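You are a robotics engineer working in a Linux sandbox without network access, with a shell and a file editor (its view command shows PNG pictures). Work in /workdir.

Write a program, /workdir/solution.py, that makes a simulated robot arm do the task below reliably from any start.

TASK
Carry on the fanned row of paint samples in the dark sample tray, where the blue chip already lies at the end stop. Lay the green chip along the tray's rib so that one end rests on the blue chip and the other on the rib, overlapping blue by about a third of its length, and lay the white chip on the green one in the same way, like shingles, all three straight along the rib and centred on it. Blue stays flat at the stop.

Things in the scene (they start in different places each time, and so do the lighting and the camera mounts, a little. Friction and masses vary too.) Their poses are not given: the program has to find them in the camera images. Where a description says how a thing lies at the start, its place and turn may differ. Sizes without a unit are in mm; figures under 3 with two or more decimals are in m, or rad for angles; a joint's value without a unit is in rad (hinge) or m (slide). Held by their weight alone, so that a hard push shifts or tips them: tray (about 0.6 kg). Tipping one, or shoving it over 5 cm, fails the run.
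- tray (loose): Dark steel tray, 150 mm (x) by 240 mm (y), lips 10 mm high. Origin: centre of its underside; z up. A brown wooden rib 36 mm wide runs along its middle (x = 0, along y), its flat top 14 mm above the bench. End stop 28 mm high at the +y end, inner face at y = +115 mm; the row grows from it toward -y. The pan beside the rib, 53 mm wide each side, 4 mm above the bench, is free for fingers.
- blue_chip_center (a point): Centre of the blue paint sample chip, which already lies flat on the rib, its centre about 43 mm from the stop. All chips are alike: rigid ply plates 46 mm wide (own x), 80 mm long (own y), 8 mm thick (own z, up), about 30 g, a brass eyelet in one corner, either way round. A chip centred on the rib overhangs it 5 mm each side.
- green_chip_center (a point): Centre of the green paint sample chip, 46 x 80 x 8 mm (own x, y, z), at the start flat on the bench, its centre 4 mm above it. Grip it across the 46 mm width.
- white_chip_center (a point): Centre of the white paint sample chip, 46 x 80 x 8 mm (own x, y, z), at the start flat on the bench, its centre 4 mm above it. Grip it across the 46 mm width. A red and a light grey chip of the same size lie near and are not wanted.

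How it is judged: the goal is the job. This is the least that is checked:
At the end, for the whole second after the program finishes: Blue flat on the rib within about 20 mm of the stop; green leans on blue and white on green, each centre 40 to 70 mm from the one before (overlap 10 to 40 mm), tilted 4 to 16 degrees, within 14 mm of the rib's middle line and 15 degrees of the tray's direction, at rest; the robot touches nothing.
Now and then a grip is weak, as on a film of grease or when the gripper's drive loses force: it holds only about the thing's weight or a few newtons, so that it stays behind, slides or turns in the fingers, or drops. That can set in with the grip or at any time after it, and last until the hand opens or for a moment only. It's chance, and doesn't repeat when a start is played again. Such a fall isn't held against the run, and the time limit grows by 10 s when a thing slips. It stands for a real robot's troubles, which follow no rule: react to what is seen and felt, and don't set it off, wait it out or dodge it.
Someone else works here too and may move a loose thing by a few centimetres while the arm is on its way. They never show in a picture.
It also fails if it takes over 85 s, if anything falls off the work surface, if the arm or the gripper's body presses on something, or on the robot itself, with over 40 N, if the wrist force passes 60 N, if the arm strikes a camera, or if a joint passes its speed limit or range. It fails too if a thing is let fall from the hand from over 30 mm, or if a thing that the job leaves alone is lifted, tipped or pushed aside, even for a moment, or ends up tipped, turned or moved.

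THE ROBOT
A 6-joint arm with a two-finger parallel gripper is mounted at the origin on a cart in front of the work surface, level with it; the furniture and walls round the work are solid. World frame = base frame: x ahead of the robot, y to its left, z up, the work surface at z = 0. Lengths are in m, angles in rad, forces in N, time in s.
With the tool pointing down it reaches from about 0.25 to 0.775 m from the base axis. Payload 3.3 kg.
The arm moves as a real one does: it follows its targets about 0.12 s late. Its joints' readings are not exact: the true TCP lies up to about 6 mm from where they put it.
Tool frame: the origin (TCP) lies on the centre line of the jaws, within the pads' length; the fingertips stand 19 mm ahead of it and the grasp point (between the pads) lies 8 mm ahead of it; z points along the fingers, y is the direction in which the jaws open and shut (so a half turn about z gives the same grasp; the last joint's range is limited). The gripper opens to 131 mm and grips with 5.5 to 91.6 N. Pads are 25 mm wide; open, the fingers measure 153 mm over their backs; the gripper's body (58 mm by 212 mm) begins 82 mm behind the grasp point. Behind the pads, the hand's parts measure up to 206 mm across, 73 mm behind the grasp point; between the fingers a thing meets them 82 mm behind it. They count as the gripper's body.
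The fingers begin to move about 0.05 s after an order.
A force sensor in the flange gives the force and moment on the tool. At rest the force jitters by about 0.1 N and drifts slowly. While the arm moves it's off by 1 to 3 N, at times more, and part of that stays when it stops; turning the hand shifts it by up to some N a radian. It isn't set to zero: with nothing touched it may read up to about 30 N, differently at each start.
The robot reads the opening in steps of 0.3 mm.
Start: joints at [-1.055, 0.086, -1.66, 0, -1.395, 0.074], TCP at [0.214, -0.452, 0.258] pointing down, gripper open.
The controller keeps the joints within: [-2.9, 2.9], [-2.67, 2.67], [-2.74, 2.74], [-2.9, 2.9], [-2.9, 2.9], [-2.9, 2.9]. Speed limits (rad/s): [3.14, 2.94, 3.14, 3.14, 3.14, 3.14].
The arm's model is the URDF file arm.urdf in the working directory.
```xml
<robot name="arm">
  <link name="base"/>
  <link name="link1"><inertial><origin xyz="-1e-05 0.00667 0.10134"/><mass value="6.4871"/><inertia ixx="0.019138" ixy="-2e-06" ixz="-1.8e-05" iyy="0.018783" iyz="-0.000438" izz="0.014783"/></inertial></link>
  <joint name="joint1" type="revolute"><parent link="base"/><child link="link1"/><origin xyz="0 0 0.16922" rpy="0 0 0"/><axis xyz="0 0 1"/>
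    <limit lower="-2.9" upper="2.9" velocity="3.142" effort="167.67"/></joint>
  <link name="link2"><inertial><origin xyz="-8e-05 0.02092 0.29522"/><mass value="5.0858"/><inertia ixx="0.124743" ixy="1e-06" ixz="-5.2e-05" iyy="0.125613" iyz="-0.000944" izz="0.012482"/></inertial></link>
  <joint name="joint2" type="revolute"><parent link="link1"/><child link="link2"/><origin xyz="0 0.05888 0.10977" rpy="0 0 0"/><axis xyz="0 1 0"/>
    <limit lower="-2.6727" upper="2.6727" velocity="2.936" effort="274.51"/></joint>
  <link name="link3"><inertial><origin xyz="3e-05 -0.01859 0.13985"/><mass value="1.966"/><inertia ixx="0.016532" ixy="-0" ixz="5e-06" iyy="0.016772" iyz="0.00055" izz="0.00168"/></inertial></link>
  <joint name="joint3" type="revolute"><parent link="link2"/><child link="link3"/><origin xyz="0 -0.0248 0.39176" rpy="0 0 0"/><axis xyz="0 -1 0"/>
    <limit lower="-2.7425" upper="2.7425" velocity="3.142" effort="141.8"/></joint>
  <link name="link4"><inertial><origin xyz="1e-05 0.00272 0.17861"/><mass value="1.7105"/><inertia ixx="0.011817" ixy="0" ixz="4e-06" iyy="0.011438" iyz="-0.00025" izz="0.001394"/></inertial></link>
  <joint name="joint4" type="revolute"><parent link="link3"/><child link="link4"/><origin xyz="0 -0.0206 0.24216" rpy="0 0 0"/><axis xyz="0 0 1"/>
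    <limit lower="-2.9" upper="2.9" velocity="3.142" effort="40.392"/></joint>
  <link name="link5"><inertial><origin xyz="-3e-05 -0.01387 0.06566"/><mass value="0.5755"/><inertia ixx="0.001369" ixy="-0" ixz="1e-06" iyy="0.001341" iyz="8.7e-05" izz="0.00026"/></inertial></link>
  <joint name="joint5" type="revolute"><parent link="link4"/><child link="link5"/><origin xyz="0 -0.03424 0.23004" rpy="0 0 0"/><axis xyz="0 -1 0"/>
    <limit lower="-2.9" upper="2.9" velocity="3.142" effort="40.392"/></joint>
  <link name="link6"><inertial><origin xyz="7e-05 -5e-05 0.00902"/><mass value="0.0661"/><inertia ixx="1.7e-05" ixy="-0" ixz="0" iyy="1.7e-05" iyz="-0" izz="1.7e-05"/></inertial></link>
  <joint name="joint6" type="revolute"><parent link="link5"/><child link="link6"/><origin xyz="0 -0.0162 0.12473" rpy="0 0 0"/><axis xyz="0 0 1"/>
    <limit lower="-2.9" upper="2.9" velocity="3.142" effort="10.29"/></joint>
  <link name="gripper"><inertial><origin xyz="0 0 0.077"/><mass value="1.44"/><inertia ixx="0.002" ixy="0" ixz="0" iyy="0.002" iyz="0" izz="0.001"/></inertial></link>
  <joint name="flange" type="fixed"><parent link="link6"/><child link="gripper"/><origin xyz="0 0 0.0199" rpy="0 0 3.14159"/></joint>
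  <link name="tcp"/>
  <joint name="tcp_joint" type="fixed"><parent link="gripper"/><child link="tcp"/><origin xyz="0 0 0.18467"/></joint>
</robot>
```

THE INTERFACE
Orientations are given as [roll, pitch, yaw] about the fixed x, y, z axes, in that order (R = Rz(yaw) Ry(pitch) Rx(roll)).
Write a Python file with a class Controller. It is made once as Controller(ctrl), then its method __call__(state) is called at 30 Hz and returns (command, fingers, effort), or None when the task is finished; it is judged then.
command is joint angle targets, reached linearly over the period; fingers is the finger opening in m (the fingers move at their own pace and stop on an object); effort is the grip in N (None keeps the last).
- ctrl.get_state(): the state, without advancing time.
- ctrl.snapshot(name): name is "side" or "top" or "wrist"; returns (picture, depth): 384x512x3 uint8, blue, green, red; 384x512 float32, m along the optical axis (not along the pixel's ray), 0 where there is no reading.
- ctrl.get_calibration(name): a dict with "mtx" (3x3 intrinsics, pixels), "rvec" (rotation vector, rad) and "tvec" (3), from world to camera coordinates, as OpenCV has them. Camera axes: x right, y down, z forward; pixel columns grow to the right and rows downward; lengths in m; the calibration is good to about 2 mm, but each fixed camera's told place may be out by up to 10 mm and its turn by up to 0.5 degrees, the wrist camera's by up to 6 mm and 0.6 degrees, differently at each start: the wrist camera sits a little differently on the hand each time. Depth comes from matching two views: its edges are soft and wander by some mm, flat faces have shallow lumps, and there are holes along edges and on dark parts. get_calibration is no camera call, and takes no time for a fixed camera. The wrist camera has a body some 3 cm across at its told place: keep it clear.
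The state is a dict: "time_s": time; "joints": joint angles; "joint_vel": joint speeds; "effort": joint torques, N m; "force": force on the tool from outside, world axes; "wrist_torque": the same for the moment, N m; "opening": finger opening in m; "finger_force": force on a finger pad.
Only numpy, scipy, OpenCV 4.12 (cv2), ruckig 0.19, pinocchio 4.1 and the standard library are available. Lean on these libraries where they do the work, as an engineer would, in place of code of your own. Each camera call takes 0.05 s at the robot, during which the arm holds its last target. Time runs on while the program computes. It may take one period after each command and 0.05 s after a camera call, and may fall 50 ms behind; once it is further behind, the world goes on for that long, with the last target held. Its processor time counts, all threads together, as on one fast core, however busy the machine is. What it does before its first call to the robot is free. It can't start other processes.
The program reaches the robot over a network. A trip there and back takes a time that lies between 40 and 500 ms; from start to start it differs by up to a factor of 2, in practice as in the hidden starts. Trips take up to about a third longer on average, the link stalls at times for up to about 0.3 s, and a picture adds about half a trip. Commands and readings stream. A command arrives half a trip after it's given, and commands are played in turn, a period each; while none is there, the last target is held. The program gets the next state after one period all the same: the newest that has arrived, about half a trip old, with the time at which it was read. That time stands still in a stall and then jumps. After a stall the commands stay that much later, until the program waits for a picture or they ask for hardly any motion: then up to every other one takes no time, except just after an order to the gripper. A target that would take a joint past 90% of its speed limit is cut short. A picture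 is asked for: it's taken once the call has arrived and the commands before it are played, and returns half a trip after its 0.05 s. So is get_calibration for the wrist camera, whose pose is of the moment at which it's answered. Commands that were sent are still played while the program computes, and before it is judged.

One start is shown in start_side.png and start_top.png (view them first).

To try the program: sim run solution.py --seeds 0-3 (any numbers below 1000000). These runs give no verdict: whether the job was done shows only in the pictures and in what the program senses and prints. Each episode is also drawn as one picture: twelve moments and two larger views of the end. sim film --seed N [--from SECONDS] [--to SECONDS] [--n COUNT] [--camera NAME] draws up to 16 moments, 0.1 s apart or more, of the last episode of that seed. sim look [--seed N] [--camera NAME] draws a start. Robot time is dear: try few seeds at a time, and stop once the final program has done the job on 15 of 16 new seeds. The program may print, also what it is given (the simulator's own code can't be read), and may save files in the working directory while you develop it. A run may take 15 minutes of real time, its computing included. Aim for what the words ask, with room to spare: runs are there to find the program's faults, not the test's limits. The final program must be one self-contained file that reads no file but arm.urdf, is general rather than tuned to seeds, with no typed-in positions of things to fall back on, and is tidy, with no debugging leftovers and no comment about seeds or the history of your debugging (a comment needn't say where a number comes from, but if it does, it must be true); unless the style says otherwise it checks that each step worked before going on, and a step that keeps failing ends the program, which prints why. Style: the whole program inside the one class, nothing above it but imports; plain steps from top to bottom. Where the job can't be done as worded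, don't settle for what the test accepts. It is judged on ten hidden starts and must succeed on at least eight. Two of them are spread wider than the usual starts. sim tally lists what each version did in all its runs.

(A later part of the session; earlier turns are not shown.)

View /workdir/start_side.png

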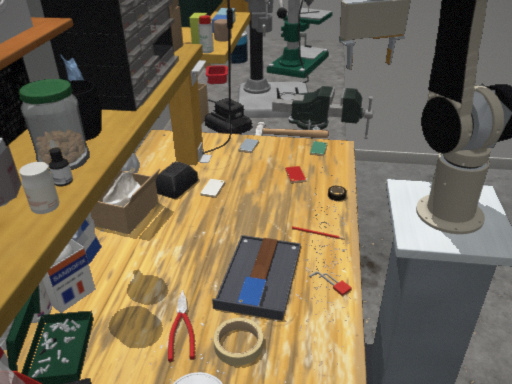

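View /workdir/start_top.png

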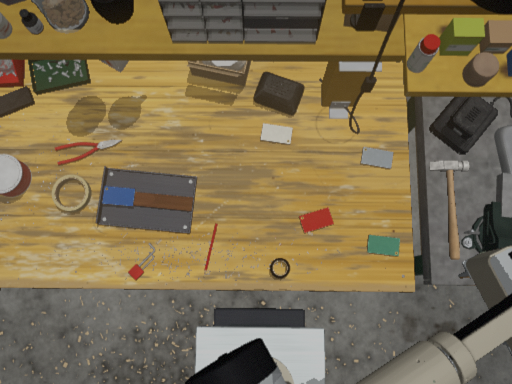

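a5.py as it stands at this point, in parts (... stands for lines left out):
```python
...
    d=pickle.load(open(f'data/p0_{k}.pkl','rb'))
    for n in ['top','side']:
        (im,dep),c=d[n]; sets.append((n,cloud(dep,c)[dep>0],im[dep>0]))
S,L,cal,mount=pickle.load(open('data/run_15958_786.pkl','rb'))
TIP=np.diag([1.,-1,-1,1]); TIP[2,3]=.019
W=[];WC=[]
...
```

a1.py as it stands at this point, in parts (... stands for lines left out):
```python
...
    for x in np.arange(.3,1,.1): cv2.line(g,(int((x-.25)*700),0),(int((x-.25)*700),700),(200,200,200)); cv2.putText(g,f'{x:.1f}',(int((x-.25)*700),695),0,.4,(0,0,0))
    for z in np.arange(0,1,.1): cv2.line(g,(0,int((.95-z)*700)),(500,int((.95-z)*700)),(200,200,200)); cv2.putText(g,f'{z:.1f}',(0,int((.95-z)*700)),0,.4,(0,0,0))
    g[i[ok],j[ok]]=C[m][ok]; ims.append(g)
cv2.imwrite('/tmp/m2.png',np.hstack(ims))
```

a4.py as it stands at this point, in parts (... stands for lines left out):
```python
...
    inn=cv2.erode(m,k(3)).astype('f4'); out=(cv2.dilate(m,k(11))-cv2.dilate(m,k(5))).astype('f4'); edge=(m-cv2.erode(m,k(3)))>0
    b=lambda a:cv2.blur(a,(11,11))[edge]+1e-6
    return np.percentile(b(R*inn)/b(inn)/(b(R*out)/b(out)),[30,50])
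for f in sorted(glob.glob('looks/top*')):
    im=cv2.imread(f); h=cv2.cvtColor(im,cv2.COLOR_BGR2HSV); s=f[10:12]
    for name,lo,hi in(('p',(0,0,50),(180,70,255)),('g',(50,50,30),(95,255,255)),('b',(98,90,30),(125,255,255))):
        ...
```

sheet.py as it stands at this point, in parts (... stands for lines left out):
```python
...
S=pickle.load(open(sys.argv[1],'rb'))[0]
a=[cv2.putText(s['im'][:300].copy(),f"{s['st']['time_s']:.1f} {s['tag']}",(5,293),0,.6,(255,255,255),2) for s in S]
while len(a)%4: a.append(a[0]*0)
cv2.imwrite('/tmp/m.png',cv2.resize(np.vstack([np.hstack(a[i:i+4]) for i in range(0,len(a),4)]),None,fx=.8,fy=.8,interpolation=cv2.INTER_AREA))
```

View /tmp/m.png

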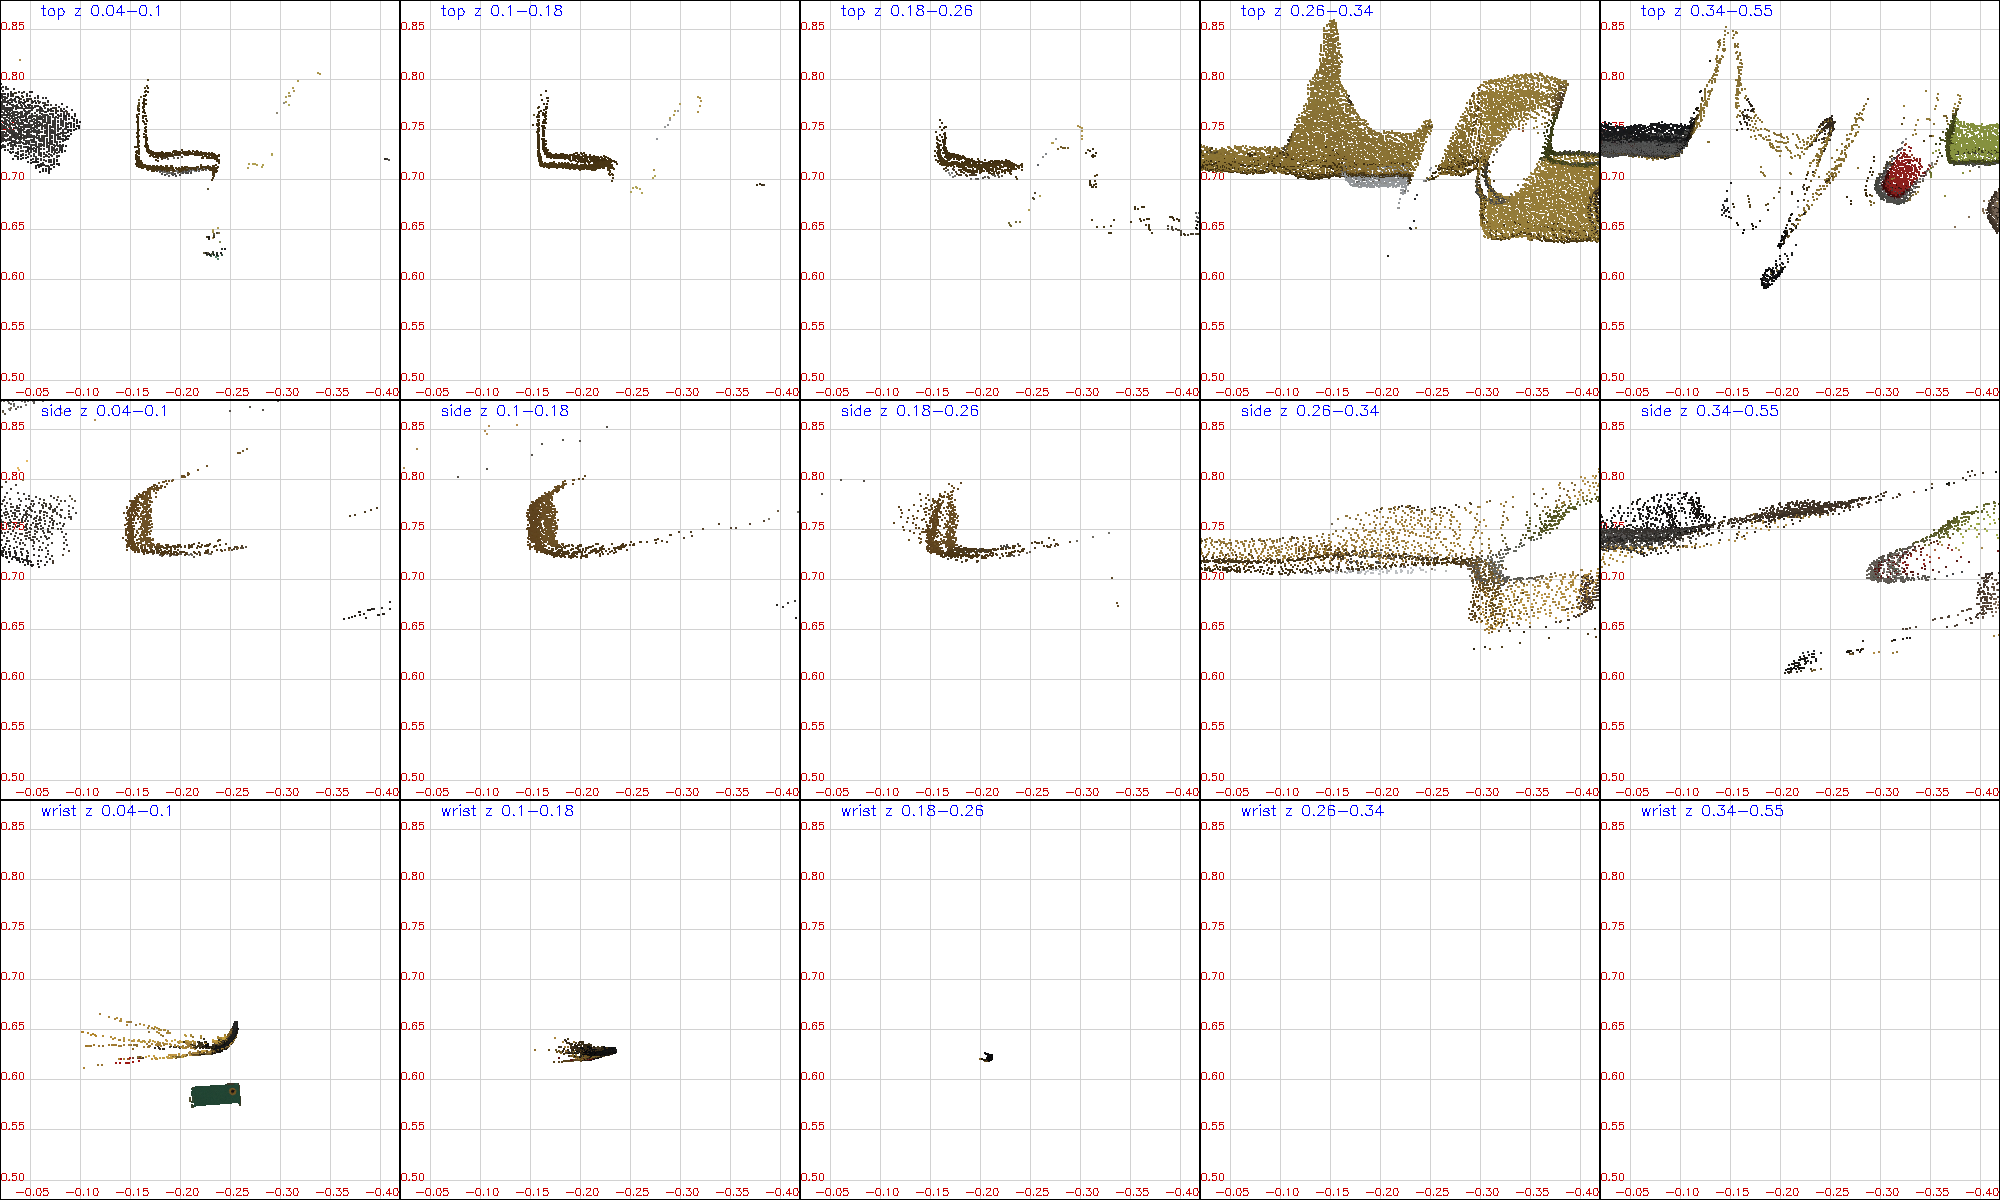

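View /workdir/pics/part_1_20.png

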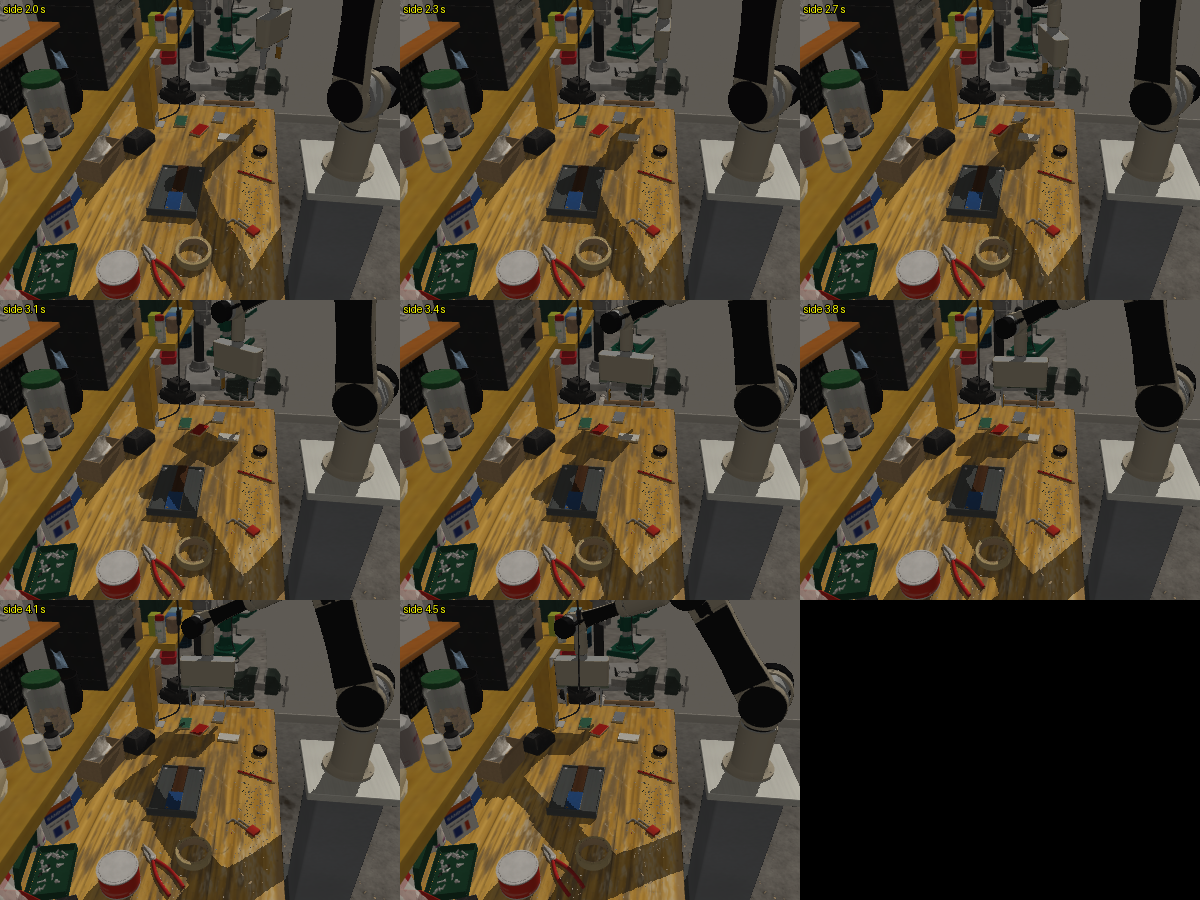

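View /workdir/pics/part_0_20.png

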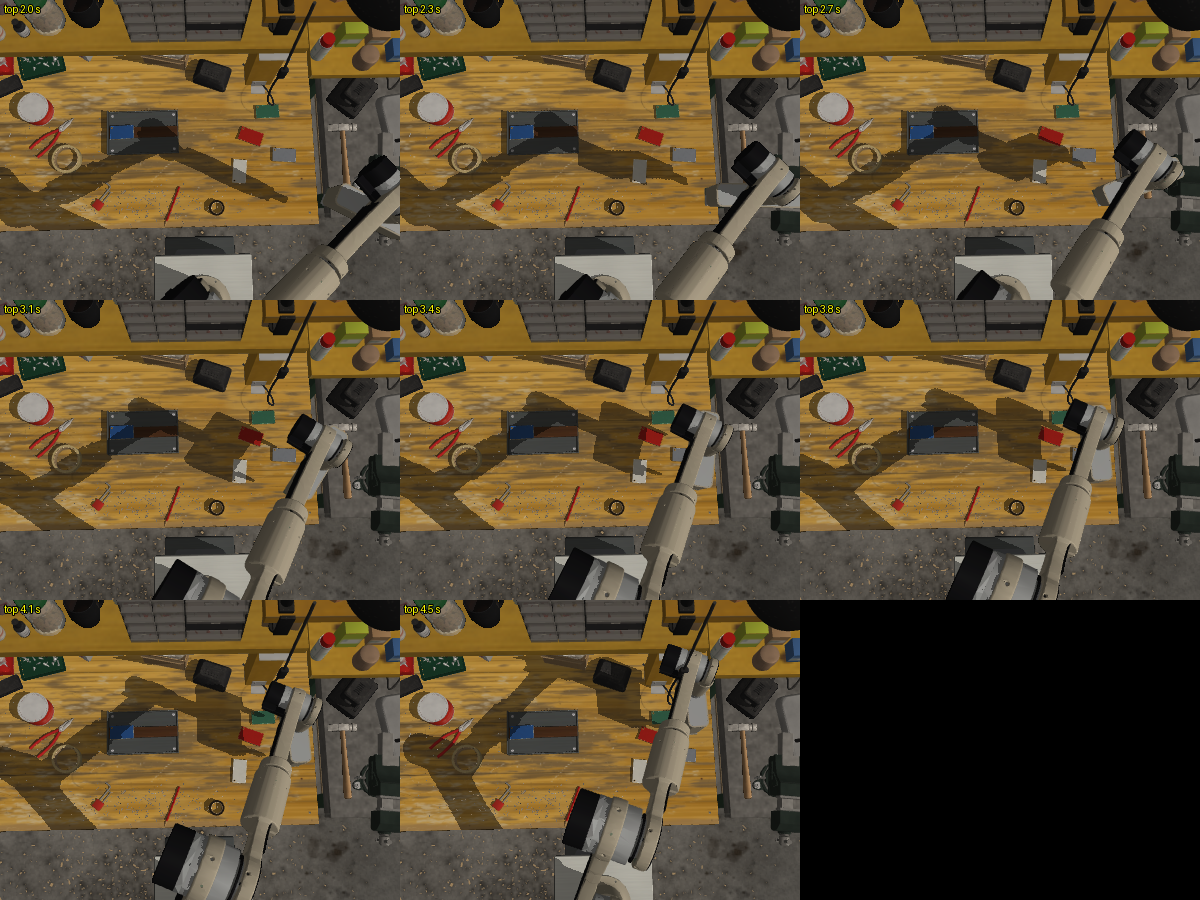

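```bash
cd /workdir; cat > solution.py <<'E'
from itertools import product
from types import SimpleNamespace

import cv2
import numpy as np
import pinocchio as pin
import ruckig
from scipy.spatial.transform import Rotation


class Controller:
    """Lays the green and then the white chip as shingles on the blue one.

    The top camera says roughly where things and furniture are; the wrist camera guides every
    grip and every placing. A step that goes wrong raises RuntimeError; the hand is then emptied
    and that chip is started again.

    Poses are 4x4 matrices. The hand's frame lies midway between the fingertips, with z up the
    fingers, y along the jaws' travel and x towards the wrist camera. A chip's frame lies at
    the centre of its underside, with x along its length and z up.
    """

    PERIOD = 1 / 30
    TIME_LIMIT, SLIP_BONUS, TIME_PER_CHIP = 85.0, 10.0, 13.0
    TRIES_PER_CHIP = 5

    # The chips and the tray
    ROW = ("blue", "green", "white")
    LENGTH, WIDTH, THICKNESS = 0.080, 0.046, 0.008
    OVERLAP = LENGTH / 3
    LEAN = np.arcsin(THICKNESS / (LENGTH - OVERLAP))
    TRAY_WIDTH, RIB_HEIGHT = 0.150, 0.014
    HSV_RANGE = {"blue": ((98, 80, 25), (128, 255, 255)),
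                 "green": ((38, 45, 25), (95, 255, 255)),
                 "white": ((0, 0, 50), (180, 50, 255)),
                 "tray": ((0, 0, 0), (180, 70, 255)),
                 "bench": ((12, 70, 0), (35, 255, 255))}
    WHITE_CONTRAST = 0.9        # against the bench, the grey chip is darker than this

    # The hand
    TCP_TO_TIPS = 0.019
    PAD_WIDTH, PAD_LENGTH, FINGER_THICKNESS = 0.025, 0.050, 0.011
    WIDE_OPEN, SHUT = 0.131, 0.030
    GRIP_FORCE, LOOSE_FORCE = 20.0, 5.5
    HAND_BOXES = np.array([     # centre and half size
        [(0.0, 0.0, 0.045), (0.014, 0.077, 0.045)],         # fingers
        [(0.0, 0.0, 0.142), (0.029, 0.106, 0.058)],         # body
        [(0.05, -0.025, 0.183), (0.035, 0.016, 0.016)],     # camera
        [(0.0, 0.0, 0.255), (0.038, 0.038, 0.055)],         # last link
        [(0.0, 0.0, 0.350), (0.070, 0.070, 0.040)]])        # wrist joint

    # Motion
    TRAVEL_SPEED, CARRY_SPEED, CREEP_SPEED = 0.30, 0.20, 0.005
    CARRY_HEIGHT, LOOK_HEIGHT, SEARCH_HEIGHT = 0.050, 0.065, 0.170
    LANE_X = 0.47               # long moves and turns are made no farther out than this
    MARGIN = 0.025              # wanted between the hand and the furniture
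    CREEP_LEAD = 0.0022         # a target at most this far ahead keeps any touch light
    TOUCH_FORCE, BUMP_FORCE = 5.0, 20.0

    def __init__(self, ctrl):
        cv2.setNumThreads(1)
        self.ctrl = ctrl
        self.model = pin.buildModelFromUrdf("arm.urdf")
        self.data = self.model.createData()
        self.tcp = self.model.getFrameId("tcp")
        self.tcp_to_hand = self.pose(z=self.TCP_TO_TIPS, roll=np.pi)

        self.state = ctrl.get_state()
        self.joints = np.array(self.state["joints"])
        self.target = self.parked = self.hand()
        self.fingers, self.effort = self.WIDE_OPEN, self.GRIP_FORCE
        self.free_force = np.array(self.state["force"])
        self.cameras = {name: self.read_calibration(name) for name in ("top", "wrist")}
        self.wrist_mount = np.linalg.inv(self.hand()) @ self.cameras["wrist"].pose

        self.overview = None        # the top camera's first picture
        self.furniture = None       # points on the tall things behind the lane
        self.bench_height = 0.0     # by the joints' readings, where last looked at
        self.rib = None             # pose under the rib's middle line, x towards the end stop
        self.last_seen = {}         # colour: pose of that chip
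        self.holding = None         # colour of the chip in the hand
        self.grip = None            # how it was gripped
        self.laid = 1               # how many chips of the row are in place
        self.deadline = self.TIME_LIMIT
        self.steps = self.job()

    def __call__(self, state):
        self.state = state
        try:
            next(self.steps)
        except StopIteration:
            return None
        except RuntimeError as fault:
            print(f"Stopped: {fault}.")
            return None
        return self.joints, self.fingers, self.effort

    # ------------------------------------------------------------------ the job

    def job(self):
        self.calibrate_wrist_camera()
        self.overview = self.survey(self.ROW)
        self.furniture = self.find_furniture(self.overview)
        self.rib = self.find_rib_roughly(self.overview, self.last_seen["blue"])
        self.last_seen["blue"] = self.at_height(self.rib, self.RIB_HEIGHT)

        failures = dict.fromkeys(self.ROW, 0)
        while self.laid < len(self.ROW):
            under, colour = self.ROW[self.laid - 1:self.laid + 1]
            try:
                yield from self.pick(colour)
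                yield from self.carry_to_tray(under)
                yield from self.lay(colour, under)
                yield from self.check_shingle(colour, under)
                self.laid += 1
            except RuntimeError as fault:
                print(f"{self.state['time_s']:.1f} s, {colour} chip: {fault}.")
                failures[colour] += 1
                yield from self.empty_hand()
                if failures[colour] == self.TRIES_PER_CHIP:
                    raise RuntimeError(f"the {colour} chip failed {failures[colour]} times")
                if self.state["time_s"] + self.TIME_PER_CHIP > self.deadline:
                    raise RuntimeError(f"no time is left to try the {colour} chip again")
        print("The row is laid.")

    def calibrate_wrist_camera(self):
        """Shifts the camera's told place until it shows the finger pads where they are."""
        view = self.picture("wrist")
        x, y, z = np.moveaxis(self.in_frame(view.hand, view.points), -1, 0)
        fingers = (abs(x) < 0.025) & (abs(y) < 0.085) & (z > 0.012) & (z < 0.066)
        orange = view.hsv[..., 1] > 130
        errors = []
        for side in (1, -1):
            pad = fingers & orange & (side * y > 0.05)
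            if pad.sum() < 100:
                raise RuntimeError("the wrist camera does not show the finger pads")
            errors.append([np.percentile(x[pad], 95) - self.PAD_WIDTH / 2,
                           np.median(y[pad]) - side * self.state["opening"] / 2,
                           np.percentile(z[pad], 95) - self.PAD_LENGTH])
        self.wrist_mount[:3, 3] -= np.mean(errors, axis=0)

    def survey(self, colours):
        """Finds those chips roughly with the top camera, and returns its picture."""
        for _ in range(3):
            view = self.picture("top")
            found = {colour: self.find_chip(view, colour) for colour in colours}
            missing = [colour for colour in colours if found[colour] is None]
            if not missing:
                self.last_seen.update(found)
                return view
        raise RuntimeError(f"the top camera shows no {missing[0]} chip")

    def pick(self, colour):
        """Grips and lifts the chip; one that is hemmed in is first moved to a clear spot."""
        yield from self.lift(colour)
        if not self.grip.plain:
            print(f"The {colour} chip is hemmed in, so it goes to a clear spot first.")
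            yield from self.put_aside()
            yield from self.lift(colour)
            if not self.grip.plain:
                raise RuntimeError("it still cannot be gripped across its width")
        self.chip_in_hand((yield from self.look()))

    def lift(self, colour):
        for _ in range(4):
            view, chip = yield from self.look_for(colour)
            grip = self.plan_grip(view, chip)
            hover = self.pose(z=self.THICKNESS + 0.004 - grip.height) @ grip.pose
            self.fingers = grip.opening
            yield from self.travel(self.at_height(chip @ hover, self.CARRY_HEIGHT))
            yield from self.move(chip @ hover)

            # Look again from just above the chip, in case it has been moved meanwhile.
            again = self.find_chip((yield from self.look()), colour, chip)
            if again is not None:
                self.last_seen[colour] = again
                if self.agree(chip, again, 0.005, 5):
                    break
        else:
            raise RuntimeError("it does not stay where it was seen")

        yield from self.move(again @ hover)
        if not (yield from self.lower(again @ grip.pose)):
            raise RuntimeError("the fingers met something on the way down")
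        yield from self.set_fingers(self.SHUT)
        if abs(self.state["opening"] - grip.span) > 0.004:
            raise RuntimeError("the fingers did not close on it")
        self.holding, self.grip = colour, grip
        yield from self.rise()

    def look_for(self, colour):
        """Ends with the wrist camera close over the chip; returns the view and the chip."""
        misses = 0
        for _ in range(5):
            expected = self.last_seen[colour]
            self.fingers = self.WIDE_OPEN
            yield from self.travel(self.viewpoint(expected))
            view = yield from self.look()
            chip = self.find_chip(view, colour, expected)
            if chip is not None:
                self.last_seen[colour] = chip
                if self.agree(self.at_height(expected, chip[2, 3]), chip, 0.035, 45):
                    return view, chip
                continue
            misses += 1
            if misses == 1:
                yield from self.search_from_above(colour)
            else:
                yield from self.travel(self.parked)
                yield from self.settle()
                self.survey([colour])
        raise RuntimeError("the wrist camera does not find it")

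    def search_from_above(self, colour):
        x, y = self.last_seen[colour][:2, 3]
        low = self.in_lane(self.pose(x - 0.04, y, self.LOOK_HEIGHT))
        yield from self.travel(low)
        yield from self.move(self.at_height(low, self.SEARCH_HEIGHT))
        chip = self.find_chip((yield from self.look()), colour, self.last_seen[colour], within=0.3)
        if chip is not None:
            self.last_seen[colour] = chip
        yield from self.move(low)

    def carry_to_tray(self, under):
        """Brings the chip in along the rib and stops short, with the chip under it in view."""
        place = self.shingle_pose(self.last_seen[under])
        short = self.at_height(place @ self.pose(x=-0.05), self.CARRY_HEIGHT)
        entry = self.at_height(place @ self.pose(x=-0.14), self.CARRY_HEIGHT)
        over_rib = abs(self.in_frame(self.rib, self.target[:3, 3])[1]) < 0.025
        if not over_rib and self.clearance(entry) == self.MARGIN:
            yield from self.travel(entry)
        yield from self.travel(short)

    def lay(self, colour, under):
        # Line the chip up a little above its place until a fresh look asks for no change.
        for _ in range(5):
            view = yield from self.look()
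            held = self.chip_in_hand(view)
            goal = self.shingle_pose(self.find_support(view, under)) @ np.linalg.inv(held)
            hover = self.pose(z=0.010) @ goal
            if self.agree(view.hand, hover, 0.003, 2):
                break
            if not self.agree(view.hand, hover, 0.010, 10):
                yield from self.travel(self.at_height(hover, self.CARRY_HEIGHT))
            yield from self.move(hover)
        else:
            raise RuntimeError("it could not be lined up over the rib")

        yield from self.move(self.pose(z=0.005) @ goal)
        if not (yield from self.lower(self.pose(z=0.0005) @ goal)):
            raise RuntimeError("it met something above its place")
        self.last_seen[colour] = goal @ held
        yield from self.let_go()

    def check_shingle(self, colour, under):
        x, y = self.last_seen[colour][:2, 3]
        above = self.pose(x, y, self.LOOK_HEIGHT, yaw=self.yaw(self.rib))
        yield from self.move(above @ self.pose(x=-0.02))
        view = yield from self.look()
        chip = self.find_chip(view, colour, self.last_seen[colour])
        if chip is None:
            raise RuntimeError("it is not seen on the rib")
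        self.last_seen[colour] = chip
        if not self.agree(self.shingle_pose(self.find_support(view, under)), chip, 0.006, 4):
            raise RuntimeError("it does not lie straight in its place")

    def put_aside(self):
        """Sets the held chip down on bare bench, turned the way the rib runs."""
        spot = self.pose(*self.find_clear_spot(), self.bench_height, yaw=self.yaw(self.rib))
        goal = self.facing(spot, self.yaw(self.rib) - self.grip.turn - np.pi / 4) @ self.grip.pose
        yield from self.travel(self.at_height(goal, self.CARRY_HEIGHT))
        self.effort = self.LOOSE_FORCE      # lets a crooked chip turn flat on the bench
        yield from self.move(self.pose(z=0.007) @ goal, speed=0.04)
        yield from self.lower(self.pose(z=0.001) @ goal)
        self.last_seen[self.holding] = spot
        yield from self.let_go()
        yield from self.rise()

    def empty_hand(self):
        """After a fault: leaves the hand open, empty and raised."""
        if self.holding:
            try:
                yield from self.put_aside()
            except RuntimeError as fault:
                if self.holding:
                    raise
                print(f"While putting it aside: {fault}.")
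        if self.fingers == self.SHUT and self.state["opening"] > self.SHUT + 0.003:
            yield from self.let_go()
        yield from self.rise()

    # ------------------------------------------------------------------ planning

    def shingle_pose(self, under):
        """The pose of a chip on the rib's middle line that leans on the near edge of `under`."""
        edge = (under @ self.pose(x=-self.LENGTH / 2, z=self.THICKNESS))[:3, 3]
        along, _, up = self.in_frame(self.rib, edge)
        return (self.rib @ self.pose(x=along, z=up, pitch=-self.LEAN)
                @ self.pose(x=self.OVERLAP - self.LENGTH / 2))

    def viewpoint(self, chip):
        """Where to look from: in line with the chip if there is room, else from nearer the base."""
        x, y = chip[:2, 3]
        in_line = self.yaw(self.facing(chip, self.bearing(chip) + np.radians(55)))
        options = [self.pose(x, y, self.LOOK_HEIGHT, yaw=in_line) @ self.pose(x=-0.025)]
        options += [self.pose(x - back, y, self.LOOK_HEIGHT, pitch=pitch)
                    for back, pitch in ((0.04, 0.0), (0.07, -0.1), (0.10, -0.2), (0.14, -0.3))]
        return max(options, key=self.clearance)

    def plan_grip(self, view, chip):
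        """The deepest, most central grip with room for the fingers and the hand.

        A plain grip is upright and across the width. A leaning one, or one by the ends, is
        taken only for want of room.
        """
        points = self.in_frame(chip, view.points[view.flat])
        points = points[np.all(abs(points) < (0.07, 0.07, 0.035), axis=1)]
        grips = []
        for quarters, shift in product((0, 2, 1, -1), (0.0, -0.01, 0.01, -0.02, 0.02)):
            span, turn = (self.LENGTH if quarters % 2 else self.WIDTH), quarters * np.pi / 2
            frame = self.pose(yaw=turn) @ self.pose(x=shift)
            wrist_turn = self.yaw(chip @ frame) - self.bearing(chip)
            if abs(wrist_turn) > np.radians(148) or (span == self.LENGTH and abs(shift) > 0.01):
                continue
            x, y, z = self.in_frame(frame, points).T
            beside = (abs(x) < self.PAD_WIDTH / 2 + 0.003) & (abs(y) > span / 2 + 0.002)
            for gap, lean in product((0.007, 0.004), np.radians([0, -8, 8, -16, 16])):
                swept = z[beside & (abs(y) < span / 2 + gap + self.FINGER_THICKNESS + 0.003)]
                height = max(0.002, np.percentile(swept, 99) + 0.001) if swept.size > 50 else np.inf
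                if height > self.THICKNESS - 0.0025:
                    continue
                pose = frame @ self.pose(z=height + self.PAD_WIDTH / 2 * np.sin(abs(lean)), pitch=lean)
                plain = span == self.WIDTH and lean == 0
                cost = (height + 0.1 * abs(shift) - 0.2 * gap + 0.02 * (not plain) + 0.01 * abs(lean)
                        + 0.001 * abs(self.yaw(chip @ frame) - self.yaw(view.hand)))
                grips.append(SimpleNamespace(pose=pose, span=span, opening=span + 2 * gap, turn=turn,
                                             height=height, plain=plain, cost=cost))

        best, best_cost = None, np.inf
        for grip in sorted(grips, key=lambda grip: grip.cost):
            if grip.cost >= best_cost:
                break
            raised = self.at_height(chip @ grip.pose, self.CARRY_HEIGHT)
            room = min(map(self.clearance, (chip @ grip.pose, raised, self.pose(x=-0.03) @ raised)))
            cost = grip.cost + 5 * (self.MARGIN - room)
            if room > 0.005 and cost < best_cost:
                best, best_cost = grip, cost
        if best is None:
            raise RuntimeError("there is no room to grip it")
        return best

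    def clearance(self, hand):
        """The gap between the furniture and the hand at that pose, counted up to MARGIN."""
        points = self.in_frame(hand, self.furniture)
        points = points[np.all(abs(points[:, :2]) < 0.14, axis=1), None]
        outside = np.maximum(abs(points - self.HAND_BOXES[:, 0]) - self.HAND_BOXES[:, 1], 0)
        return np.linalg.norm(outside, axis=-1).min(initial=self.MARGIN)

    def find_clear_spot(self):
        """The (x, y) of a roomy piece of bare bench, not far from the hand."""
        view = self.overview
        bare = self.morph(self.coloured(view, "bench"), cv2.MORPH_CLOSE, 1) & view.scene
        bare &= view.hsv[..., 0] > 8        # thin red things are not closed over
        places = view.points[..., :2]
        for colour, chip in self.last_seen.items():
            if colour != self.holding:
                bare &= np.linalg.norm(places - chip[:2, 3], axis=-1) > self.LENGTH / 2
        room = cv2.distanceTransform(bare.astype(np.uint8), cv2.DIST_L2, 5) * view.pixel_size
        score = np.minimum(room, 0.09) - 0.05 * np.linalg.norm(places - self.target[:2, 3], axis=-1)
        reach = np.linalg.norm(places, axis=-1)
        usable = (room > 0.06) & (reach > 0.3) & (reach < 0.7) & (places[..., 0] < self.LANE_X + 0.1)
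        if not usable.any():
            raise RuntimeError("there is no clear spot on the bench")
        return places[usable][score[usable].argmax()]

    # ------------------------------------------------------------------ seeing

    def read_calibration(self, name):
        calibration = self.ctrl.get_calibration(name)
        matrix = np.array(calibration["mtx"])
        to_camera = np.eye(4)
        to_camera[:3, :3] = Rotation.from_rotvec(np.ravel(calibration["rvec"])).as_matrix()
        to_camera[:3, 3] = np.ravel(calibration["tvec"])
        rows, columns = np.mgrid[:384, :512]
        rays = np.dstack([columns, rows, np.ones_like(rows)]) @ np.linalg.inv(matrix).T
        return SimpleNamespace(pose=np.linalg.inv(to_camera), matrix=matrix, rays=rays)

    def look(self):
        yield from self.settle()
        self.free_force = np.array(self.state["force"])
        view = self.picture("wrist")
        self.bench_height = view.bench[2, 3]
        return view

    def picture(self, name):
        """Takes a picture, with a world point for each pixel and masks of what is worth a look."""
        image, depth = self.ctrl.snapshot(name)
        self.state = self.ctrl.get_state()
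        camera = self.cameras[name]
        view = SimpleNamespace(name=name, matrix=camera.matrix, hand=self.hand(), bench=np.eye(4),
                               hsv=cv2.cvtColor(image, cv2.COLOR_BGR2HSV),
                               red=image[..., 2].astype(np.float32), depth=cv2.medianBlur(depth, 5))
        view.eye = view.hand @ self.wrist_mount if name == "wrist" else camera.pose
        view.rays = camera.rays @ view.eye[:3, :3].T
        distance = view.depth
        height = view.eye[2, 3] + view.rays[..., 2] * distance
        view.scene = (height > -0.03) & (height < 0.085)
        if name == "top":
            # Its depth is too coarse for chips: all is taken to lie at a chip's height.
            view.scene |= view.depth == 0
            distance = (self.THICKNESS - view.eye[2, 3]) / view.rays[..., 2]
        view.points = view.eye[:3, 3] + view.rays * distance[..., None]
        view.pixel_size = np.maximum(distance, 0.01) / camera.matrix[0, 0]
        slope = np.hypot(*np.gradient(cv2.GaussianBlur(view.points[..., 2], (3, 3), 0)))
        view.flat = view.scene & (slope < 0.9 * view.pixel_size)
        wood = view.points[view.flat & self.coloured(view, "bench") & (height < 0.013)][::7]
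        if name == "wrist" and len(wood) > 500:
            view.bench = self.fit_plane(wood[abs(wood[:, 2] - np.median(wood[:, 2])) < 0.004])
        return view

    def find_furniture(self, view):
        """Points on the tall things behind the lane, without thin cords and blurred edges."""
        broad = cv2.morphologyEx(view.depth, cv2.MORPH_CLOSE, np.ones((15, 15), np.uint8))
        spread = cv2.morphologyEx(view.depth, cv2.MORPH_GRADIENT, np.ones((3, 3), np.uint8))
        solid = (broad - view.depth < 0.03) & (spread < 0.05)
        points = view.eye[:3, 3] + (view.rays * view.depth[..., None])[solid]
        x, y, z = points.T
        points = points[(x > self.LANE_X) & (np.hypot(x, y) < 0.9) & (z > 0.04) & (z < 0.6)]
        return points[np.unique(np.round(points / 0.008), axis=0, return_index=True)[1]]

    def find_chip(self, view, colour, expected=None, within=0.09):
        """The pose of the chip of that colour, its x the way `expected` points, or None."""
        painted = self.coloured(view, colour) & view.scene
        best, best_score = None, 0.0
        for core in self.flat_patches(view, painted):
            chip = self.fit_chip(view, core, painted)
            if chip is None:
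                continue
            if expected is None:
                if not 0.25 < np.hypot(*chip[:2, 3]) < 0.775:
                    continue
            elif np.linalg.norm(chip[:2, 3] - expected[:2, 3]) < within:
                chip = self.facing(chip, self.yaw(expected))
            else:
                continue
            score = self.contrast(view, core) - self.WHITE_CONTRAST if colour == "white" else core.sum()
            if score > best_score:
                best, best_score = chip, score
        return best

    def flat_patches(self, view, painted):
        """Masks of the patches big enough for a chip's face, rejoined where a cord parts them."""
        cores = self.morph(painted & view.flat, cv2.MORPH_OPEN, 2)
        _, labels, stats, _ = cv2.connectedComponentsWithStats(cores.astype(np.uint8))
        areas = np.bincount(labels.ravel(), view.pixel_size.ravel() ** 2) / (self.LENGTH * self.WIDTH)
        patches = []
        for label in np.argsort(-areas):
            if label == 0 or not 0.03 < areas[label] < 1.4:
                continue
            piece = labels == label
            for patch in patches:
                points = np.vstack([view.points[patch.mask], view.points[piece]])
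                points = self.in_frame(self.fit_plane(points), points).astype(np.float32)
                short, long = sorted(cv2.minAreaRect(points[:, :2])[1])
                if short < self.WIDTH + 0.003 and long < self.LENGTH + 0.003 and points[:, 2].std() < 0.001:
                    patch.mask |= piece
                    patch.area += areas[label]
                    break
            else:
                patches.append(SimpleNamespace(mask=piece, area=areas[label]))
        return [patch.mask for patch in patches if patch.area > 0.25]

    def fit_chip(self, view, core, painted):
        """Fits a chip's top face to a patch of the picture; None if it cannot be one."""
        face = self.fit_plane(view.points[core])
        points = self.in_frame(face, view.points[self.morph(core, cv2.MORPH_DILATE, 4) & painted])
        outline = points[abs(points[:, 2]) < self.THICKNESS / 2, :2].astype(np.float32)
        middle, sides, angle = cv2.minAreaRect(outline)

        # Of the ways a whole face could cover the patch, take one whose rest is hidden from view.
        size = np.array([self.LENGTH, self.WIDTH])
        most_lacking = (0.045, 0.016) if view.name == "wrist" else (0.015, 0.010)
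        fits = []
        for turn, seen in ((0, sides), (90, sides[::-1])):
            lack = size - seen
            if np.all(lack > -0.008) and np.all(lack < most_lacking):
                centred = face @ self.pose(*middle, yaw=np.radians(angle + turn))
                shifts = [(0,) if gap < 0.003 or view.name == "top" else (-gap / 2, 0, gap / 2)
                          for gap in lack]
                fits += [(centred @ self.pose(*shift), -lack.clip(max=0).sum()) for shift in product(*shifts)]
        if not fits:
            return None
        face, _ = min(fits, key=lambda fit: self.share_seen_through(view, fit[0]) + 20 * fit[1])
        chip = face @ self.pose(z=-self.THICKNESS)
        if view.name == "wrist":
            if self.share_seen_through(view, face) > 0.1 or self.in_frame(view.bench, chip[:3, 3])[2] < -0.002:
                return None
        return chip

    def share_seen_through(self, view, face):
        """The share of a chip's face at that pose where the camera sees something deeper."""
        grid = np.mgrid[-0.5:0.5:41j, -0.5:0.5:24j, 0:1].reshape(3, -1).T * (self.LENGTH, self.WIDTH, 0)
        points = self.in_frame(view.eye, face[:3, 3] + grid @ face[:3, :3].T)
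        columns, rows, _ = np.round(points / points[:, 2:] @ view.matrix.T).astype(int).T
        shown = (rows >= 0) & (rows < view.depth.shape[0]) & (columns >= 0) & (columns < view.depth.shape[1])
        return np.sum(view.depth[rows[shown], columns[shown]] > points[shown, 2] + 0.005) / len(grid)

    def contrast(self, view, core):
        """A patch's brightness over that right beside it; shadows dim both and so cancel."""
        near, far = np.round(np.array([0.006, 0.014]) / np.median(view.pixel_size[core])).astype(int)
        inside = self.morph(core, cv2.MORPH_ERODE, 1)
        around = self.morph(core, cv2.MORPH_DILATE, far) & ~self.morph(core, cv2.MORPH_DILATE, near)
        rim, window = core & ~inside, (2 * far + 1, 2 * far + 1)
        means = [(cv2.blur(view.red * mask, window)[rim] + 1e-6)
                 / (cv2.blur(mask.astype(np.float32), window)[rim] + 1e-6) for mask in (inside, around)]
        return np.percentile(means[0] / means[1], 30)

    def chip_in_hand(self, view):
        """The held chip's pose in the hand's frame."""
        chip = self.find_chip(view, self.holding, view.hand, within=0.035)
        if chip is None or not self.agree(view.hand, chip, 0.035, 12):
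            raise RuntimeError("it has slid or turned in the fingers")
        return np.linalg.inv(view.hand) @ chip

    def find_support(self, view, colour):
        """Finds the last chip of the row and the rib afresh, and checks how that chip lies."""
        chip = self.find_chip(view, colour, self.last_seen[colour], within=0.12)
        if chip is None:
            raise RuntimeError(f"the {colour} chip is not seen in the tray")
        self.last_seen[colour], self.rib = chip, self.find_rib(view, chip)
        along, _, up = self.in_frame(self.rib, chip[:3, 3])
        if colour == "blue":
            if chip[:3, 2] @ self.rib[:3, 2] < np.cos(np.radians(4)):
                raise RuntimeError("the blue chip does not lie flat")
        elif not self.agree(self.rib @ self.pose(x=along, z=up, pitch=-self.LEAN), chip, 0.007, 5):
            if self.holding:
                self.laid -= 1
            raise RuntimeError(f"the {colour} chip has been knocked askew")
        return chip

    def find_rib_roughly(self, view, blue):
        """The blue chip lies at the stop, so the rib runs from the tray's middle towards it."""
        steel = self.morph(self.coloured(view, "tray") & view.scene, cv2.MORPH_OPEN, 2)
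        on_blue = np.linalg.norm(view.points[..., :2] - blue[:2, 3], axis=-1) < self.WIDTH
        tray = self.joined_to(steel | on_blue, on_blue)
        dx, dy = blue[:2, 3] - np.median(view.points[tray][:, :2], axis=0)
        return self.facing(blue, np.arctan2(dy, dx))

    def find_rib(self, view, chip):
        """The rib's middle line lies midway between the tray's two side lips."""
        x, y, _ = self.in_frame(view.bench, chip[:3, 3])
        guess = view.bench @ self.pose(x, y, yaw=self.yaw(self.rib))
        x, y, z = np.moveaxis(self.in_frame(guess, view.points), -1, 0)
        raised = self.morph(view.scene & (z > 0.002), cv2.MORPH_OPEN, 1)
        tray = self.joined_to(raised, np.hypot(x, y) < self.WIDTH / 2)
        steel = tray & self.coloured(view, "tray") & (z < self.RIB_HEIGHT)
        x, y = x[steel], y[steel]
        middles = []
        for along in np.arange(-0.15, 0.15, 0.005):
            cut = y[abs(x - along) < 0.0025]
            if cut.size and -0.005 < np.ptp(cut) - self.TRAY_WIDTH < 0.010:
                middles.append((along, (cut.min() + cut.max()) / 2))
        if len(middles) < 8:
            raise RuntimeError("the tray's sides are not seen")
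        dx, dy, x, y = cv2.fitLine(np.float32(middles) * 1000, cv2.DIST_HUBER, 0, 0.01, 0.001).ravel()
        return guess @ self.pose(x / 1000, y / 1000, yaw=np.arctan(dy / dx))

    def fit_plane(self, points):
        """A frame at the points' centre with its z along their upward normal."""
        normal = np.linalg.eigh(np.cov(points.T))[1][:, 0]
        frame = self.pose(*points.mean(axis=0))
        frame[:3, :3] = Rotation.align_vectors(normal * np.sign(normal[2]), [0, 0, 1])[0].as_matrix()
        return frame

    def coloured(self, view, name):
        return cv2.inRange(view.hsv, *self.HSV_RANGE[name]) > 0

    @staticmethod
    def morph(mask, operation, radius):
        kernel = np.ones((2 * radius + 1, 2 * radius + 1), np.uint8)
        return cv2.morphologyEx(mask.astype(np.uint8), operation, kernel) > 0

    @staticmethod
    def joined_to(mask, seed):
        labels = cv2.connectedComponents(mask.astype(np.uint8))[1]
        return np.isin(labels, np.unique(labels[mask & seed]))

    # ------------------------------------------------------------------ moving

    def rise(self):
        if self.target[2, 3] < self.CARRY_HEIGHT:
            yield from self.move(self.at_height(self.target, self.CARRY_HEIGHT))

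    def travel(self, goal):
        """Goes to a pose at or above carrying height: first up, and by the lane if it is far."""
        yield from self.rise()
        if not self.agree(self.target, goal, 0.15, 40):
            yield from self.move(self.in_lane(self.target))
            yield from self.move(self.in_lane(goal))
        yield from self.move(goal)

    def move(self, goal, speed=None):
        """Moves the hand in a straight line; brakes if the chip is lost or something is hit."""
        speed = speed or (self.CARRY_SPEED if self.holding else self.TRAVEL_SPEED)
        plan, step = ruckig.InputParameter(6), ruckig.OutputParameter(6)
        plan.current_position = self.coordinates(self.target)
        plan.target_position = self.coordinates(goal)
        plan.max_velocity = [speed] * 3 + [1.5] * 3
        plan.max_acceleration = [1.0] * 3 + [4.0] * 3
        plan.max_jerk = [10.0] * 3 + [40.0] * 3
        plan.synchronization = ruckig.Synchronization.Phase
        generator = ruckig.Ruckig(6, self.PERIOD)
        force_limit = self.contact_force() + self.BUMP_FORCE
        bumped, result = False, ruckig.Result.Working
        while result == ruckig.Result.Working:
            result = generator.update(plan, step)
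            step.pass_to_input(plan)
            self.aim(self.pose(*step.new_position))
            yield
            bumped |= self.contact_force() > force_limit
            if bumped or self.chip_lost():
                plan.control_interface = ruckig.ControlInterface.Velocity
                plan.synchronization = ruckig.Synchronization.Time
        self.check_grip()
        if bumped:
            raise RuntimeError("the hand bumped into something")

    def lower(self, goal):
        """Creeps down to the goal, stopping at a touch. Returns whether it got there."""
        end = np.array(self.coordinates(goal))
        for _ in range(round(6 / self.PERIOD)):
            here = np.array(self.coordinates(self.target))
            drop = here[2] - end[2]
            if drop < 1e-6 or self.contact_force() > self.TOUCH_FORCE:
                break
            if self.hand()[2, 3] - here[2] < self.CREEP_LEAD:
                share = min(1.0, self.CREEP_SPEED * self.PERIOD / drop)
                self.aim(self.pose(*(here + share * (end - here))))
            yield
            self.check_grip()
        yield from self.settle()
        return self.hand()[2, 3] - end[2] < 0.0025

    def settle(self):
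        """Waits until the readings show the arm at rest on its target, or held short of it."""
        for _ in range(round(1.2 / self.PERIOD)):
            yield
            self.check_grip()
            still = np.abs(self.state["joint_vel"]).max() < 0.008
            if still and self.agree(self.target, self.hand(), 0.0015, 0.5):
                return

    def set_fingers(self, opening):
        """Orders an opening and waits until the fingers have moved and stopped again."""
        self.fingers, self.effort = opening, self.GRIP_FORCE
        start = changed = self.state
        for _ in range(round(2 / self.PERIOD)):
            yield
            if abs(self.state["opening"] - changed["opening"]) > 0.0005:
                changed = self.state
            elif changed is not start and self.state["time_s"] - changed["time_s"] > 0.12:
                return

    def let_go(self):
        self.holding = None
        opening = min(self.state["opening"] + 0.012, self.WIDE_OPEN)
        yield from self.set_fingers(opening)
        if self.state["opening"] < opening - 0.006:
            raise RuntimeError("the fingers did not open")

    def chip_lost(self):
        return self.holding and self.state["opening"] < self.grip.span - 0.005

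    def check_grip(self):
        if self.chip_lost():
            under_hand = self.hand() @ np.linalg.inv(self.grip.pose)
            self.last_seen[self.holding] = self.at_height(under_hand, 0.0)
            self.holding = None
            self.deadline += self.SLIP_BONUS
            raise RuntimeError("it slipped out of the fingers")

    def contact_force(self):
        return np.linalg.norm(self.state["force"] - self.free_force)

    def hand(self):
        """The hand's pose by the joints' readings."""
        pin.framesForwardKinematics(self.model, self.data, np.array(self.state["joints"]))
        return self.data.oMf[self.tcp].homogeneous @ self.tcp_to_hand

    def aim(self, pose):
        """Sets the joint targets for a hand pose close to the last one."""
        goal = pin.SE3(pose @ np.linalg.inv(self.tcp_to_hand))
        joints = self.joints.copy()
        for _ in range(4):
            pin.framesForwardKinematics(self.model, self.data, joints)
            error = pin.log6(self.data.oMf[self.tcp].actInv(goal)).vector
            jacobian = pin.computeFrameJacobian(self.model, self.data, joints, self.tcp)
            joints += np.linalg.solve(jacobian, error)
        in_range = np.all(abs(joints) < self.model.upperPositionLimit - 0.02)
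        in_time = np.all(abs(joints - self.joints) < self.model.velocityLimit * self.PERIOD)
        if not (in_range and in_time):
            raise RuntimeError("the arm cannot reach there")
        self.joints, self.target = joints, pose

    # ------------------------------------------------------------------ poses

    @staticmethod
    def pose(x=0.0, y=0.0, z=0.0, roll=0.0, pitch=0.0, yaw=0.0):
        rotation = pin.rpy.rpyToMatrix(np.array([roll, pitch, yaw], float))
        return pin.SE3(rotation, np.array([x, y, z], float)).homogeneous

    def coordinates(self, pose):
        """Position and angles, the yaw within half a turn of the pose's bearing from the base."""
        roll, pitch, yaw = pin.rpy.matrixToRpy(pose[:3, :3])
        bearing = self.bearing(pose)
        return [*pose[:3, 3], roll, pitch, bearing + (yaw - bearing + np.pi) % (2 * np.pi) - np.pi]

    def yaw(self, pose):
        return self.coordinates(pose)[5]

    @staticmethod
    def bearing(pose):
        return np.arctan2(pose[1, 3], pose[0, 3])

    def facing(self, chip, yaw):
        """The same chip, with its x along whichever of its two directions is nearer that yaw."""
        return chip if np.cos(self.yaw(chip) - yaw) >= 0 else chip @ self.pose(yaw=np.pi)

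    def at_height(self, pose, z):
        return self.pose(z=z - pose[2, 3]) @ pose

    def in_lane(self, pose):
        return self.pose(x=min(0.0, self.LANE_X - pose[0, 3])) @ pose

    @staticmethod
    def in_frame(frame, points):
        return (points - frame[:3, 3]) @ frame[:3, :3]

    @staticmethod
    def agree(a, b, distance, degrees):
        turn = np.linalg.norm(pin.log3(a[:3, :3].T @ b[:3, :3]))
        return np.linalg.norm(a[:3, 3] - b[:3, 3]) < distance and turn < np.radians(degrees)
E
python3 - <<'E'
s=open('/workdir/wrap.txt').read()
s=s.replace("""carry_to_tray(s,c,u):
        s.tag='carry '+c; yield from super().carry_to_tray(c,u)""","""carry_to_tray(s,u):
        s.tag='carry'; yield from super().carry_to_tray(u)""")
s=s.replace("chip_in_hand(s,v,c)","chip_in_hand(s,v)").replace("chip_in_hand(v,c)","chip_in_hand(v)")
s=s.replace("round(g.opening,3));","round(g.opening,3),'room',round(s.clearance(c@g.pose),3));")
open('/workdir/wrap.txt','w').write(s)
E
cat > replay.py <<'E'
from lib import *
import sys,time
from solution import Controller as C
def show(T): 
    if T is None: return None
    return np.r_[T[:3,3]*1e3,np.degrees(pin.rpy.matrixToRpy(T[:3,:3]))].round(1)
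class Fake:
    def __init__(s,sh,cal): s.sh=sh; s.cal=cal
    def get_state(s): return s.sh['st']
    def get_calibration(s,n): return s.cal[n]
    def snapshot(s,n): return s.sh['im'],s.sh['dep']
def load(fn):
    S,L,cal,_=pickle.load(open(fn,'rb')); f=Fake(S[0],cal); c=C(f); c.calibrate_wrist_camera(); f.sh=S[1]
    c.overview=c.survey(C.ROW); c.furniture=c.find_furniture(c.overview); c.rib=c.find_rib_roughly(c.overview,c.last_seen['blue'])
    return S,L,f,c
if __name__=='__main__':
    S,L,f,c=load(sys.argv[1]); print(len(c.furniture),c.find_clear_spot())
    for sh in S[2:]:
        f.sh=sh; t=time.time(); v=c.picture(sh['cam']); o=[round(sh['st']['time_s'],1),sh['tag']]
        for col in C.ROW:
            ch=c.find_chip(v,col,v.hand,within=.4)
            if ch is not None: o+=[col,show(ch)]
        print(*o,round(time.time()-t,3))
E
python3 replay.py data/run_15958_786.pkl
cat > a6.py <<'E'
from replay import *
S,L,f,c=load('data/run_15958_786.pkl')
f.sh=S[2]; v=c.picture('wrist'); ch=c.find_chip(v,'green',v.hand); t=time.time(); g=c.plan_grip(v,ch); print(time.time()-t,g)
g=np.full((450,1000,3),255,'u1'); P=c.furniture
for p in P[np.argsort(P[:,2])]: cv2.circle(g,(int((.5-p[1])*1000),int((.9-p[0])*1000)),2,cv2.applyColorMap(np.uint8([[p[2]/.6*255]]),cv2.COLORMAP_TURBO)[0,0].tolist(),-1)
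for x in np.arange(.5,.9,.05): cv2.putText(g,f'{x:.2f} -',(0,int((.9-x)*1000)+4),0,.4,0)
cv2.imwrite('/tmp/m2.png',g)
# which grip would be chosen for a free chip at far places
pts=c.in_frame(ch,v.points); 
for x,y in[(.58,-.1),(.6,-.2),(.63,-.24),(.63,-.3),(.6,-.33),(.66,-.2),(.66,-.28),(.63,0)]:
  o=[]
  for yaw in(0,45,90,135):
    T=c.pose(x,y,0,yaw=np.radians(yaw)); v.points=pts@T[:3,:3].T+T[:3,3]; vp=c.viewpoint(T); v.hand=vp; t=time.time()
    try: g=c.plan_grip(v,T); o.append(f"{'plain' if g.plain else 'ends' if g.span>.05 else 'wide'} hy{np.degrees(c.yaw(T@g.pose)):.0f} l{show(g.pose)[4]:.0f} r{c.clearance(T@g.pose)*1e3:.0f} back{(x-vp[0,3])*1e3:.0f}/{c.clearance(vp)*1e3:.0f} {time.time()-t:.2f}s")
    except RuntimeError: o.append('NONE')
  print(x,y,o)
# surveys and clear spots on stills
cal=f.cal['top']; T=campose(cal); rays=c.cameras['top'].rays@T[:3,:3].T; flat=(-T[2,3]/rays[...,2]).astype('f4'); flat[:75]=.5; flat[285:]=3; flat[:,420:]=3
import glob; tiles=[]
for fn in sorted(glob.glob('looks/top*')):
    im=cv2.imread(fn); f.sh=dict(im=im,dep=flat,st=S[0]['st']); c.overview=c.survey(C.ROW); c.holding='green'; c.target=c.last_seen['green']; im=im.copy()
    uv=lambda p:tuple(map(int,cv2.projectPoints(np.array([p],float),cal['rvec'],cal['tvec'],cal['mtx'],None)[0].ravel().round()))
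    for k,P in c.last_seen.items(): cv2.line(im,uv(P[:3,3]),uv((P@[.04,0,0,1])[:3]),{'blue':(255,255,0),'green':(0,255,0),'white':(255,0,255)}[k],2)
    try: cv2.circle(im,uv([*c.find_clear_spot(),0]),24,(255,0,0),1)
    except RuntimeError as e: print(fn,e)
    tiles.append(im[100:290,60:430])
cv2.imwrite('/tmp/m.png',np.vstack([np.hstack(tiles[i:i+6]) for i in range(0,len(tiles),6)]))
E
python3 a6.py
```

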